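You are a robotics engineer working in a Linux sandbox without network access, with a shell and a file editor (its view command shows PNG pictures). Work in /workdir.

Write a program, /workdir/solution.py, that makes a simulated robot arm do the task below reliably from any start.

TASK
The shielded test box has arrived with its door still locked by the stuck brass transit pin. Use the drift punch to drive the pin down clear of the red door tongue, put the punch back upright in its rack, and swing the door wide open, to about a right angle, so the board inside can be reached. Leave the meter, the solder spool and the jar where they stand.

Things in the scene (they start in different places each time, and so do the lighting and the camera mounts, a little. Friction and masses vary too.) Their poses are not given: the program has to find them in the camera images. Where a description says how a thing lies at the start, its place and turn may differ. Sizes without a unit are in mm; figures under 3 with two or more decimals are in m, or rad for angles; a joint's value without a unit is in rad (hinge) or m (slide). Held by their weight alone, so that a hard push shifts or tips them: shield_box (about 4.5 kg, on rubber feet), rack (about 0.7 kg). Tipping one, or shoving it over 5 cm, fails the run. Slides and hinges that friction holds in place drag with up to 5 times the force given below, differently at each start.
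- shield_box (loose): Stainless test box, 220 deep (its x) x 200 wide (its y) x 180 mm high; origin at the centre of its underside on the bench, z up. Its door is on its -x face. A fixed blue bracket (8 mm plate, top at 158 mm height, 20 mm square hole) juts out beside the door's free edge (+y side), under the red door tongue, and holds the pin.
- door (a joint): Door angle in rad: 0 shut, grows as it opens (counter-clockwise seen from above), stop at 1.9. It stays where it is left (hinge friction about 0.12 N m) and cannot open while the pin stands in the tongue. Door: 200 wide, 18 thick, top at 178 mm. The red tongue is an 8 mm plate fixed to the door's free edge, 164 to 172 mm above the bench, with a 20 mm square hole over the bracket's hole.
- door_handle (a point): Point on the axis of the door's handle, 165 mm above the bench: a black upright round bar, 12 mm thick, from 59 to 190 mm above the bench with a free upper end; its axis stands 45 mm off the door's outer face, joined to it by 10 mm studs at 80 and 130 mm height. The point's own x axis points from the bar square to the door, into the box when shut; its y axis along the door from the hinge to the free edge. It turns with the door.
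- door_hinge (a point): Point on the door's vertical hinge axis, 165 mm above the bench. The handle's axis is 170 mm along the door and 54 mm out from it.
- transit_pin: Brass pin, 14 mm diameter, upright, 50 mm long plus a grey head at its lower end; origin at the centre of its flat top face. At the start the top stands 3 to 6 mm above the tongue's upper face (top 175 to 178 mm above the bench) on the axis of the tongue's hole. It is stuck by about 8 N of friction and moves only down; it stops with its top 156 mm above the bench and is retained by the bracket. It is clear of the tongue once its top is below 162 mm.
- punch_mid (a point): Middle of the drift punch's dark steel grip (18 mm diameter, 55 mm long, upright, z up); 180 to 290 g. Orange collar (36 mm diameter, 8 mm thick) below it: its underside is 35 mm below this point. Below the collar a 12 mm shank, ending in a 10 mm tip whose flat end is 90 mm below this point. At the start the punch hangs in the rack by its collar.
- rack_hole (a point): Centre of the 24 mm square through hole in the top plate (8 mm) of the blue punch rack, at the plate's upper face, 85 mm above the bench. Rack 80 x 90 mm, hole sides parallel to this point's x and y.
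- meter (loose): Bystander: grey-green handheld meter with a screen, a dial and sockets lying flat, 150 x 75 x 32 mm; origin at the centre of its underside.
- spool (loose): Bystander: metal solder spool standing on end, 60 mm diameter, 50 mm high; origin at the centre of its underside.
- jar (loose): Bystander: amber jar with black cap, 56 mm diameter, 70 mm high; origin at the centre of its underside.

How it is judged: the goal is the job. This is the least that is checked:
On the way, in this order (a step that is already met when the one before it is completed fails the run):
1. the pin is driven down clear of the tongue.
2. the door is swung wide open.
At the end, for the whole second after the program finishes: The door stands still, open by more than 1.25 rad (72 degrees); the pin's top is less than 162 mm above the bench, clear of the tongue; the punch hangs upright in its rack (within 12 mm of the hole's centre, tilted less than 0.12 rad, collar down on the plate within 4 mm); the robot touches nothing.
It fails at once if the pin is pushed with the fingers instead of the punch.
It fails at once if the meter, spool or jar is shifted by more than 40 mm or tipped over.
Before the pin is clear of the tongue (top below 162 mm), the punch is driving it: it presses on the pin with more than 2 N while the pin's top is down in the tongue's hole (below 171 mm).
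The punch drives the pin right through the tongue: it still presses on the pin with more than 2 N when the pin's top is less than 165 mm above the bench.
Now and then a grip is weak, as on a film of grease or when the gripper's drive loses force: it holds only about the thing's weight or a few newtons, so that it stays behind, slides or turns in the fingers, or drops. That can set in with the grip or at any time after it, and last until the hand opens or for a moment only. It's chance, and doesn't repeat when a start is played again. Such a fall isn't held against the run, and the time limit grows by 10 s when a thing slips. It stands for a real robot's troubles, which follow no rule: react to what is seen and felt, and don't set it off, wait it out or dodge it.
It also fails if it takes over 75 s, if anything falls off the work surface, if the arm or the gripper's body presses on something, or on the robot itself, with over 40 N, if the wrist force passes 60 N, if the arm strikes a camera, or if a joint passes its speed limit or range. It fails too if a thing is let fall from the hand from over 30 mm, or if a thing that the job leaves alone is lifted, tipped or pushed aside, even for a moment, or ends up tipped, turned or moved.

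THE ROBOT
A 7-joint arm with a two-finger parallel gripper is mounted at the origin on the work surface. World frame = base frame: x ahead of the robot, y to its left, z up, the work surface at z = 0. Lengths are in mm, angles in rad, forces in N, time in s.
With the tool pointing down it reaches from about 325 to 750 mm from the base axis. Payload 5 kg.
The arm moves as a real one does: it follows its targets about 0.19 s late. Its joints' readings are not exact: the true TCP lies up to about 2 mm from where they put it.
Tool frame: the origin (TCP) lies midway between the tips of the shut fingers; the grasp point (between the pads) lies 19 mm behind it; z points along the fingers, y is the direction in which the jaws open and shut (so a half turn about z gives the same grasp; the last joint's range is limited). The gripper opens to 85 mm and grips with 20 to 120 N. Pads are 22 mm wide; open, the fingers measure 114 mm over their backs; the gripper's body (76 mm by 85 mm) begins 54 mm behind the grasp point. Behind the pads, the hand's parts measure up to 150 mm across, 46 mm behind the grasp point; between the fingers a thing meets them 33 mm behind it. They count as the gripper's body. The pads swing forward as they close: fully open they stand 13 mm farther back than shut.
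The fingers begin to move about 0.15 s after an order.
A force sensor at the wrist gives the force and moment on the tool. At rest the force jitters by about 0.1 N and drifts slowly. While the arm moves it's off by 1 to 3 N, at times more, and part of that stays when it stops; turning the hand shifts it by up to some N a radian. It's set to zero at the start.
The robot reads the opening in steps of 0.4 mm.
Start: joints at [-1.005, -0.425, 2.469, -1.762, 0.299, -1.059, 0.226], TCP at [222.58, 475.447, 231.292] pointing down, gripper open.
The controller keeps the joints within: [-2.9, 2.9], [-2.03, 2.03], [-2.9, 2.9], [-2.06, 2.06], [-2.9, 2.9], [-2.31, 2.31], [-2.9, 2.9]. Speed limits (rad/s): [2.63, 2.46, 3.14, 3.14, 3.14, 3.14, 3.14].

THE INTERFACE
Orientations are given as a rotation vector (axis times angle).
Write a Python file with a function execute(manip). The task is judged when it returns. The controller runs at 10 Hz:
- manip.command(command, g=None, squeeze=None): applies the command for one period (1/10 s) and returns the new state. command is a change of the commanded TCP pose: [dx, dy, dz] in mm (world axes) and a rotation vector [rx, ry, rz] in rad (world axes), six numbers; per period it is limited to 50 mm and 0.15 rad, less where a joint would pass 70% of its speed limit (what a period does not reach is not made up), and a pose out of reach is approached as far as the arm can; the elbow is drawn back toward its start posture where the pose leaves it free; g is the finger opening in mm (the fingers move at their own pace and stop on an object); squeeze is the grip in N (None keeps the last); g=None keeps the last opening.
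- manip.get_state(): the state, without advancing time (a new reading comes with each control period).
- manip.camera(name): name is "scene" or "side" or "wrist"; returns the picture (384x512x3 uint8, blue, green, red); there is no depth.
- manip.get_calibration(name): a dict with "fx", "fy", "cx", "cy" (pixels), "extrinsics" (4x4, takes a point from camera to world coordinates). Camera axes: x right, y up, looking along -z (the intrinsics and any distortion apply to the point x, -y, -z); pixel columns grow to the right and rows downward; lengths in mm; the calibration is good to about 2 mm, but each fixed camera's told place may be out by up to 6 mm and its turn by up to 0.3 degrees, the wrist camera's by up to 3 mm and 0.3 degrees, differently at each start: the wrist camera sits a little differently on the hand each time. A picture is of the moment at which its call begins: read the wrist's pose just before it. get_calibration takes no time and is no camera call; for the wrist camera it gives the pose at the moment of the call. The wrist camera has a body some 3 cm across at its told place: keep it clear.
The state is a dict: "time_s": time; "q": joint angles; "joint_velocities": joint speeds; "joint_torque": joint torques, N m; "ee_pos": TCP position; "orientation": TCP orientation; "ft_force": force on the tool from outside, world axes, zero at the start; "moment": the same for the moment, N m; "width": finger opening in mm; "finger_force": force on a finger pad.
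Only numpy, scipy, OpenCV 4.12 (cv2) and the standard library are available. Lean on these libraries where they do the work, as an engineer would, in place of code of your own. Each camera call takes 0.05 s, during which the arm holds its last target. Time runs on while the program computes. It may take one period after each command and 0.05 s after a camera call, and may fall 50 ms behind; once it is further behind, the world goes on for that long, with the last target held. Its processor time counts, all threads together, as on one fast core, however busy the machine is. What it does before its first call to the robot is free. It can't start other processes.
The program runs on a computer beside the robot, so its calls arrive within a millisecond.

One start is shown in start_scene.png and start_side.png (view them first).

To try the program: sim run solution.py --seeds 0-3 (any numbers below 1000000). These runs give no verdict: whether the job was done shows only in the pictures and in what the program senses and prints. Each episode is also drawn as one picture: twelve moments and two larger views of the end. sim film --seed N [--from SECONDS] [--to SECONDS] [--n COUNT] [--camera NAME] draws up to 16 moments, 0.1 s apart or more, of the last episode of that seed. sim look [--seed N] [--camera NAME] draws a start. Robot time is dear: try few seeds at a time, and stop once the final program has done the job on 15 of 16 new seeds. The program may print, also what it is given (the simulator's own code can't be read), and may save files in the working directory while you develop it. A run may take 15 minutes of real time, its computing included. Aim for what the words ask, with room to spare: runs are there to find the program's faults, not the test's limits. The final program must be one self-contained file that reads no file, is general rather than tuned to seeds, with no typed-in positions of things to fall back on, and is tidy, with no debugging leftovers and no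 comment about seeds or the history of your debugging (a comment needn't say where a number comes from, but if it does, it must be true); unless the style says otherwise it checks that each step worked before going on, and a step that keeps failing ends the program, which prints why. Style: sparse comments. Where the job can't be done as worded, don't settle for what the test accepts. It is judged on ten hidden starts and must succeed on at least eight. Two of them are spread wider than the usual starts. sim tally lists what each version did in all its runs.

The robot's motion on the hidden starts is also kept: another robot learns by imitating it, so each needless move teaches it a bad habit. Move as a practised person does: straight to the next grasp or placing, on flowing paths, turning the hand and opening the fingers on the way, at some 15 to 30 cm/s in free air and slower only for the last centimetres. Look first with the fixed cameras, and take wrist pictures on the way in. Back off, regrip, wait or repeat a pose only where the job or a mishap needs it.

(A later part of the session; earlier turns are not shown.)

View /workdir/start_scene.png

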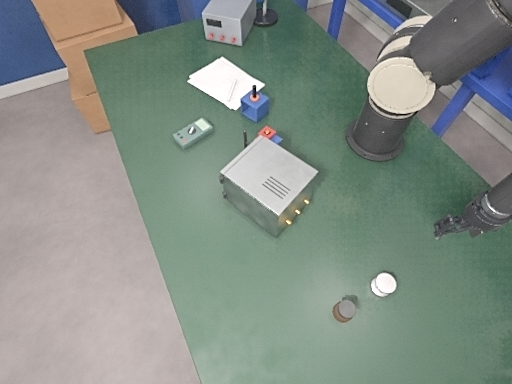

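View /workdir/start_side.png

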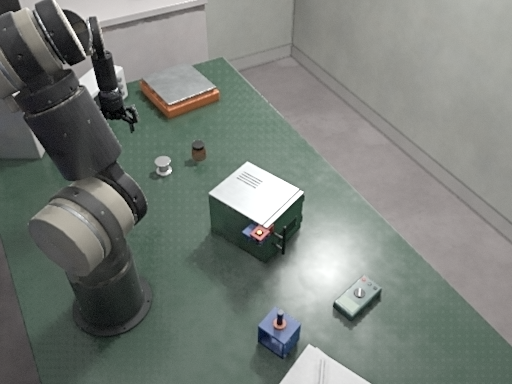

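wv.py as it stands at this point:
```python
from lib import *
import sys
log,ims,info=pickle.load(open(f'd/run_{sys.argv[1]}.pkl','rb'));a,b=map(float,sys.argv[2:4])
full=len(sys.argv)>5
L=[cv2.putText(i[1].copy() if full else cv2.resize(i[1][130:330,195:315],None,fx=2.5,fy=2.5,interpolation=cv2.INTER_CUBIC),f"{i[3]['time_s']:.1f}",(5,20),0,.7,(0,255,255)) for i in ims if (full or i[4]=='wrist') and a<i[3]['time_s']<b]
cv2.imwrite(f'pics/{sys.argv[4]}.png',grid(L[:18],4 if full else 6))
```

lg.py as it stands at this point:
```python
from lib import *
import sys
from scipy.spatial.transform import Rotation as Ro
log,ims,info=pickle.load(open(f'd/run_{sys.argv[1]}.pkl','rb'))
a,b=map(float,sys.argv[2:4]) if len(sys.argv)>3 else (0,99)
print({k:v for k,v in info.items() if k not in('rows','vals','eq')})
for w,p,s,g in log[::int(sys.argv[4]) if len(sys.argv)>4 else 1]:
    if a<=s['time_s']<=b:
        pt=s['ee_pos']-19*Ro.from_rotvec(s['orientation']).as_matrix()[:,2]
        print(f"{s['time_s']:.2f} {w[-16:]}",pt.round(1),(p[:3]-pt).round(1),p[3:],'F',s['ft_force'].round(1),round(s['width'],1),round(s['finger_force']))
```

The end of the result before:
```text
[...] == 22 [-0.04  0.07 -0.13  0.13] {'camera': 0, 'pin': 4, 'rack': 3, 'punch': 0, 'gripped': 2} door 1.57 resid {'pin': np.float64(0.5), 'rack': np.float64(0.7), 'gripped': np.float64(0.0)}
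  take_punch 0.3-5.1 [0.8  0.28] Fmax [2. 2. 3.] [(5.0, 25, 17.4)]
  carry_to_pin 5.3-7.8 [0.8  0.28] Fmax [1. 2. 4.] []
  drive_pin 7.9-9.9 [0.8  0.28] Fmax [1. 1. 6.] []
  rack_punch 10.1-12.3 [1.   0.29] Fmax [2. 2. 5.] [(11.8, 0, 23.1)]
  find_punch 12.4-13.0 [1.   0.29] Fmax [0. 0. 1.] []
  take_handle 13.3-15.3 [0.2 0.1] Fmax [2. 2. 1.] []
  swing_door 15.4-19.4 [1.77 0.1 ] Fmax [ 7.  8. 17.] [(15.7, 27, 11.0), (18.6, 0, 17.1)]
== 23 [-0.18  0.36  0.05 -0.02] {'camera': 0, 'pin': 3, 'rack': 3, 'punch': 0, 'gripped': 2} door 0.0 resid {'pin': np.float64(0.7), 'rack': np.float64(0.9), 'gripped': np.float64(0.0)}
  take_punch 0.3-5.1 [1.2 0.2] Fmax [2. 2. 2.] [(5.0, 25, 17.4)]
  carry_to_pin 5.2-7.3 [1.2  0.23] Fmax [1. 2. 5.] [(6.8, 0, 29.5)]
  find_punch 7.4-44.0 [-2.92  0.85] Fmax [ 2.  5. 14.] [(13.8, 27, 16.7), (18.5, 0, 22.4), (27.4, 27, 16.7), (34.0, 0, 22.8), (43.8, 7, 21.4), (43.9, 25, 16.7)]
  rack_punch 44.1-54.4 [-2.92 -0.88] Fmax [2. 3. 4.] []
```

```bash
cd /workdir; sed -i "s/round(s\['finger_force'\]))/round(s['finger_force']),s['q'] if len(sys.argv)>5 else '')/" lg.py; python lg.py 21 25 38 6 q | tail -n +2; python lg.py 23 43 54 6 q| tail -n +2; python lg.py 21 6 25 8 q | tail -n +2; python wv.py 20 5 12 b;  python wv.py 23 7 44 a f
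```

View /workdir/pics/film_38_20.png

View /workdir/pics/film_38_22.png

View /workdir/pics/b.png

```text
25.02 g/close_on_punch [ 434.2 -141.    26.6] [-0.9 -0.6  0. ] [-3.26 -0.65] F [-0.2  0.   0.1] 36.0 0 [-2.65 -1.4   2.34 -1.27  0.85 -1.53  2.81]
25.67 rack_punch [ 432.2 -142.    32.3] [ 1.1  0.4 26.5] [-3.26 -0.65] F [ 0.  -0.2 -3.6] 16.7 27 [-2.65 -1.4   2.34 -1.27  0.84 -1.54  2.81]
26.27 rack_punch [ 434.4 -140.6  164.5] [-1.1 -1.  44.2] [-3.26 -0.65] F [-0.8 -0.3 -2.4] 16.7 27 [-2.62 -1.21  2.22 -1.28  0.76 -1.72  2.81]
26.87 rack_punch [ 434.2 -142.   294.5] [ 1.2 -2.4  4.9] [-3.2  -0.62] F [-1.1  1.  -1.6] 16.7 27 [-2.61 -1.06  2.11 -1.16  0.69 -1.96  2.83]
27.47 rack_punch [ 446.  -158.9  299.5] [ 5.8 -7.6 -0.2] [-2.71 -0.37] F [-0.6  0.3 -3. ] 16.7 27 [-2.41 -0.88  2.1  -1.41  0.5  -1.66  2.53]
28.07 rack_punch [ 463.  -181.   300.2] [ 5.7 -8.4 -0.8] [-2.2  -0.11] F [-1.6 -0.8 -2.4] 16.7 27 [-2.26 -0.53  2.15 -1.69  0.31 -1.29  2.17]
28.67 rack_punch [ 480.8 -202.4  301.6] [ 4.8 -9.9 -2.2] [-1.69  0.15] F [-0.6  0.3 -3.3] 16.7 27 [-2.55 -0.36  2.42 -1.67  0.33 -1.21  1.63]
29.37 rack_punch [ 489.  -229.8  302.7] [16.3 -9.2 -3.3] [-1.1   0.45] F [-1.1 -0.2 -0.1] 16.7 27 [-2.89 -0.83  2.19 -1.21  0.88 -1.69  0.7 ]
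30.07 rack_punch [ 501.3 -178.8  285.8] [ 23.7 -86.8  13.6] [-0.51  0.76] F [-0.1  1.5 -2.1] 16.7 27 [-2.9  -1.11  2.16 -0.85  0.94 -2.02  0.18]
30.67 rack_punch [ 491.3 -183.5  278.5] [  50.6 -105.    17.6] [0.   1.02] F [ 0.3 -0.2 -1.7] 16.7 27 [-2.9  -1.28  2.26 -0.55  0.74 -2.25 -0.13]
31.32 rack_punch [ 499.1 -195.7  195.3] [ 47.3 -98.9  -4.2] [0.14 1.09] F [ 0.2 -0.7 -2.7] 16.7 27 [-2.84 -1.42  2.47 -0.54  0.45 -2.18 -0.31]
31.97 rack_punch [ 499.4 -196.5  167.5] [ 47.  -98.1  20.9] [0.14 1.09] F [-0.4 -0.3 -2.3] 16.7 27 [-2.84 -1.45  2.48 -0.56  0.46 -2.14 -0.31]
32.57 rack_punch [ 503.3 -203.1  169.3] [  7.6 -17.7   3. ] [0.2  0.96] F [ 0.5  0.5 -2.5] 16.7 27 [-2.88 -1.49  2.46 -0.44  0.48 -2.21 -0.29]
33.17 rack_punch [ 480.1 -233.6  180.7] [ 56.4 -40.3   3.1] [0.16 1.05] F [ 0.2 -0.1 -1.5] 16.7 27 [-2.9  -1.53  2.34 -0.49  0.51 -2.22 -0.38]
33.77 rack_punch [ 462.1 -251.4  187.3] [ 84.3 -43.1   1. ] [0.14 1.09] F [-0.4  0.1 -2.7] 16.7 27 [-2.9  -1.54  2.29 -0.55  0.5  -2.22 -0.44]
34.37 rack_punch [ 461.7 -252.   187.6] [ 84.7 -42.5   0.8] [0.14 1.09] F [-0.2 -0.1 -2.4] 16.7 27 [-2.9  -1.54  2.29 -0.55  0.49 -2.22 -0.44]
34.97 rack_punch [ 462.7 -251.6  187.5] [ 32.5 -17.3   0.4] [0.17 1.06] F [-0.5 -0.4 -2.2] 16.7 27 [-2.9  -1.55  2.29 -0.54  0.5  -2.22 -0.44]
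35.57 rack_punch [ 465.6 -250.7  188.5] [ 78.3 -42.6  -0.2] [0.14 1.08] F [-0.2 -0.1 -2.3] 16.7 27 [-2.9  -1.55  2.3  -0.53  0.48 -2.23 -0.41]
36.17 rack_punch [ 466.7 -250.3  189.1] [ 79.7 -44.3  -0.7] [0.14 1.09] F [-0.3 -0.2 -2.4] 16.7 27 [-2.9  -1.54  2.32 -0.52  0.47 -2.23 -0.4 ]
36.77 rack_punch [ 466.2 -250.6  189. ] [ 7.9 -4.1  0.1] [0.19 1.05] F [-0.1 -0.3 -2.5] 16.7 27 [-2.9  -1.54  2.31 -0.53  0.47 -2.23 -0.4 ]
37.37 rack_punch [ 467.3 -251.6  188.9] [ 58.3 -31.4  -0.3] [0.15 1.08] F [-0.2 -0.2 -2.7] 16.7 27 [-2.9  -1.55  2.31 -0.52  0.47 -2.23 -0.39]
37.97 rack_punch [ 468.2 -252.9  188.6] [ 78.2 -41.7  -0.2] [0.14 1.09] F [-0.4 -0.2 -2.2] 16.7 27 [-2.9  -1.55  2.31 -0.52  0.46 -2.23 -0.38]
43.00 ck_up/grip_lying [666.8 -81.4  19.7] [10.5 -6.2  3.1] [-2.93  0.84] F [-1.4  0.7 -0.5] 42.0 0 [-2.75 -1.1   2.64 -2.02  2.69 -0.87  0.6 ]
43.60 g/close_on_punch [685.3 -92.1  23.8] [0.9 0.3 2. ] [-2.92  0.85] F [-0.8  0.4 -0. ] 42.0 0 [-2.78 -1.11  2.63 -1.96  2.65 -0.85  0.63]
44.25 rack_punch [685.4 -92.2  26.7] [ 0.8  0.3 12.1] [-2.92  0.85] F [-0.8 -0.3 -2.9] 16.7 25 [-2.78 -1.1   2.63 -1.96  2.65 -0.85  0.63]
44.85 rack_punch [685.1 -91.1 136.6] [ 1.1 -0.7 47.1] [-2.92  0.85] F [-0.2 -0.3 -2.2] 16.7 25 [-2.73 -0.8   2.58 -1.97  2.38 -0.62  0.83]
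45.45 rack_punch [685.4 -92.1 284.3] [-0.5 -2.2 14.5] [-2.92  0.83] F [-0.6 -0.1 -0.8] 16.7 25 [-2.49 -0.42  2.42 -1.92  1.58 -0.36  1.62]
46.05 rack_punch [ 669.5 -122.4  297.9] [-12.8 -27.    1. ] [-2.92  0.32] F [ 0.6  0.3 -4.4] 16.7 25 [-2.36 -0.64  2.08 -1.63  0.99 -0.85  2.3 ]
46.65 rack_punch [ 638.  -187.6  303. ] [-12.9 -23.5  -4.1] [-2.92 -0.25] F [-0.7 -0.5 -2.2] 16.7 25 [-2.74 -0.95  2.28 -0.89  0.64 -1.59  2.69]
47.35 rack_punch [ 551.  -225.3  275.1] [ 40.3 -51.8  -4.8] [-2.92 -0.86] F [-0.8  0.  -2.6] 16.7 25 [-2.9  -1.28  2.45 -0.4   0.4  -2.18  2.79]
48.05 rack_punch [ 526.7 -236.7  170.6] [ 63.2 -43.1  17.3] [-2.92 -0.88] F [-0.2  0.1 -3. ] 16.7 25 [-2.88 -1.46  2.44 -0.48  0.4  -2.1   2.76]
48.65 rack_punch [ 526.3 -237.   166.1] [ 63.6 -42.7  21.8] [-2.92 -0.88] F [-0.4 -0.  -2.4] 16.7 25 [-2.88 -1.46  2.45 -0.48  0.4  -2.09  2.76]
49.25 rack_punch [ 526.  -241.2  168.2] [ 30.2 -15.9   8.2] [-2.88 -0.86] F [-0.2  0.7 -2.2] 16.7 25 [-2.9  -1.49  2.41 -0.43  0.43 -2.13  2.77]
49.85 rack_punch [ 520.9 -246.8  182.6] [ 68.9 -33.    5.3] [-2.92 -0.88] F [-0.9  0.1 -2.6] 16.7 25 [-2.9  -1.47  2.38 -0.45  0.44 -2.13  2.77]
50.45 rack_punch [ 520.5 -247.2  184.3] [ 69.4 -32.6   3.6] [-2.92 -0.88] F [-0.9  0.4 -2.4] 16.7 25 [-2.9  -1.47  2.38 -0.46  0.44 -2.13  2.77]
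51.05 rack_punch [ 520.4 -247.3  184.4] [15.9 -7.3  0.7] [-2.89 -0.86] F [-1.   0.3 -2.1] 16.7 25 [-2.9  -1.47  2.38 -0.46  0.44 -2.13  2.78]
51.65 rack_punch [ 523.4 -248.3  184. ] [ 63.1 -29.9   3.7] [-2.92 -0.88] F [-0.8  0.4 -2.4] 16.7 25 [-2.9  -1.47  2.39 -0.44  0.42 -2.13  2.8 ]
52.25 rack_punch [ 524.3 -248.7  184. ] [ 65.6 -31.    3.9] [-2.92 -0.88] F [-1.2  0.1 -2.1] 16.7 25 [-2.9  -1.47  2.4  -0.44  0.41 -2.13  2.81]
52.85 rack_punch [ 524.3 -248.7  184. ] [ 2.6 -1.2  0.2] [-2.89 -0.85] F [-1.2  0.  -2.2] 16.7 25 [-2.9  -1.47  2.4  -0.44  0.41 -2.13  2.81]
53.45 rack_punch [ 526.  -250.   184.1] [ 50.1 -23.2   3. ] [-2.92 -0.88] F [-0.8  0.4 -2.3] 16.7 25 [-2.9  -1.47  2.41 -0.43  0.4  -2.14  2.82]
6.29 carry_to_pin [ 521.7 -218.5  298.1] [-9.4 52.1 -0.1] [1.2 0.2] F [-1.3  0.   0.3] 29.9 0 [-2.48 -0.51  2.44 -1.57  0.15 -1.24 -1.24]
7.29 unch/watch_punch [500.8 -99.3 301.5] [-3.4 -1.7 -1.1] [1.2  0.18] F [ 1.  -0.1 -0.5] 42.0 0 [-2.13 -0.41  2.35 -1.72  0.12 -1.26 -0.99]
8.09 unch/watch_punch [ 476. -120.  255.] [ 0. -0.  0.] [1.2 0. ] F [ 0.1  0.3 -0.3] 42.0 0 [-2.25 -0.31  2.4  -1.89  0.23 -1.03 -1.15]
9.24 relay/grip_lying [ 476.  -118.7  255. ] [1.1 2.2 0. ] [0.84 0.  ] F [ 0.1  1.  -0.5] 42.0 0 [-2.22 -0.33  2.34 -1.89  0.27 -1.03 -1.01]
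10.04 relay/grip_lying [ 478.3 -111.1  254.7] [0.9 2.1 0.3] [0.08 0.  ] F [ 0.7  0.2 -0.8] 42.0 0 [-2.14 -0.47  2.13 -1.86  0.46 -1.06 -0.45]
10.84 relay/grip_lying [ 480.5 -103.8  254.8] [0.9 2.3 0.2] [-0.68  0.  ] F [-0.2 -0.  -0.3] 42.0 0 [-2.12 -0.63  1.98 -1.82  0.64 -1.13  0.13]
11.64 relay/grip_lying [483.  -95.4 254.8] [0.6 1.4 0.2] [-1.44  0.  ] F [-0.3 -0.  -0.4] 42.0 0 [-2.12 -0.75  1.88 -1.8   0.77 -1.19  0.78]
12.44 relay/grip_lying [485.2 -89.5 254.2] [ 0.1  1.  -7. ] [-2.  0.] F [-0.  -0.4  0.6] 42.0 0 [-2.13 -0.8   1.84 -1.78  0.82 -1.23  1.43]
13.24 relay/grip_lying [486.1 -87.  144.5] [ -0.9  -1.5 -34.4] [-2.  0.] F [-0.7 -0.3  0.4] 42.0 0 [-2.22 -0.86  2.12 -1.91  0.93 -0.94  1.45]
14.04 relay/grip_lying [484.2 -89.2  27.3] [ 1.   0.8 -2.3] [-2.  0.] F [ 0.3  0.1 -0.8] 42.0 0 [-2.35 -1.02  2.39 -1.92  1.11 -0.71  1.33]
14.84 ch/pick_up/relay [485.5 -88.3  28.3] [-0.2 -0.1 10.6] [-2.  0.] F [-0.1  0.5 -2.7] 16.7 27 [-2.35 -1.01  2.39 -1.92  1.11 -0.71  1.33]
15.64 ch/pick_up/relay [485.9 -87.3 187.7] [-0.7 -1.1 44.8] [-2.  0.] F [ 0.6  0.2 -1.9] 16.7 27 [-2.17 -0.8   2.04 -1.88  0.85 -1.03  1.49]
16.44 ch/pick_up/relay [ 473.4 -100.4  255.3] [-7.3 -8.2 -0.3] [-2.48  0.  ] F [-0.3 -0.1 -3.1] 16.7 27 [-2.11 -0.72  1.88 -1.83  0.74 -1.18  1.82]
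17.24 ch/pick_up/relay [ 441.7 -132.1  255.2] [-5.4 -5.5 -0.4] [-3.18  0.  ] F [ 0.2 -0.4 -1.4] 16.7 27 [-2.16 -0.8   1.76 -1.87  0.85 -1.23  2.36]
18.04 ch/pick_up/relay [ 435.7 -137.2  173.4] [ -0.5  -1.3 -33.6] [-3.2  0. ] F [ 0.8 -0.1 -1.3] 16.7 27 [-2.24 -0.89  1.93 -1.98  1.   -1.05  2.4 ]
18.84 ch/pick_up/relay [ 432.9 -138.5   37.4] [  2.3   0.1 -10.3] [-3.2  0. ] F [ 0.2 -0.2 -3.5] 16.7 27 [-2.4  -1.06  2.25 -2.03  1.29 -0.78  2.23]
19.64 find_punch [ 434.9 -138.7   30.4] [ 0.3  0.3 21.2] [-3.2  0. ] F [ 0.1 -0.4 -0.2] 42.0 0 [-2.41 -1.07  2.27 -2.02  1.3  -0.77  2.21]
20.44 find_punch [ 437.1 -137.4  217. ] [-1.9 -1.1 33.2] [-3.2  0. ] F [ 0.5 -0.5  0.9] 42.0 0 [-2.21 -0.85  1.82 -1.94  0.93 -1.15  2.43]
21.39 unch/watch_punch [ 411.6 -141.2  255.5] [-11.6   1.2  -0.5] [-3.2  0. ] F [-1.2 -0.   0.8] 42.0 0 [-2.14 -0.78  1.7  -1.95  0.84 -1.21  2.45]
22.42 ck_up/grip_lying [ 403.1 -137.9  256.3] [ 5.4 -2.5 -1.3] [-3.22 -0.17] F [0.1 0.3 0.1] 42.0 0 [-2.15 -0.79  1.72 -1.94  0.82 -1.25  2.47]
23.22 ck_up/grip_lying [ 431.  -145.6  248.6] [  2.3   4.1 -11.2] [-3.26 -0.65] F [-0.5  0.2  0.2] 42.0 0 [-2.6  -1.09  2.16 -1.24  0.69 -1.85  2.83]
24.02 ck_up/grip_lying [ 433.9 -140.7  129.1] [ -0.6  -0.9 -33.9] [-3.26 -0.65] F [-0.1  0.   1.4] 42.0 0 [-2.62 -1.25  2.26 -1.29  0.78 -1.67  2.81]
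24.82 ck_up/grip_lying [ 433.3 -141.5   26.5] [ 0.  -0.1 -1.5] [-3.26 -0.65] F [-0.1 -0.1 -0.3] 42.0 0 [-2.65 -1.4   2.34 -1.27  0.84 -1.53  2.81]
```

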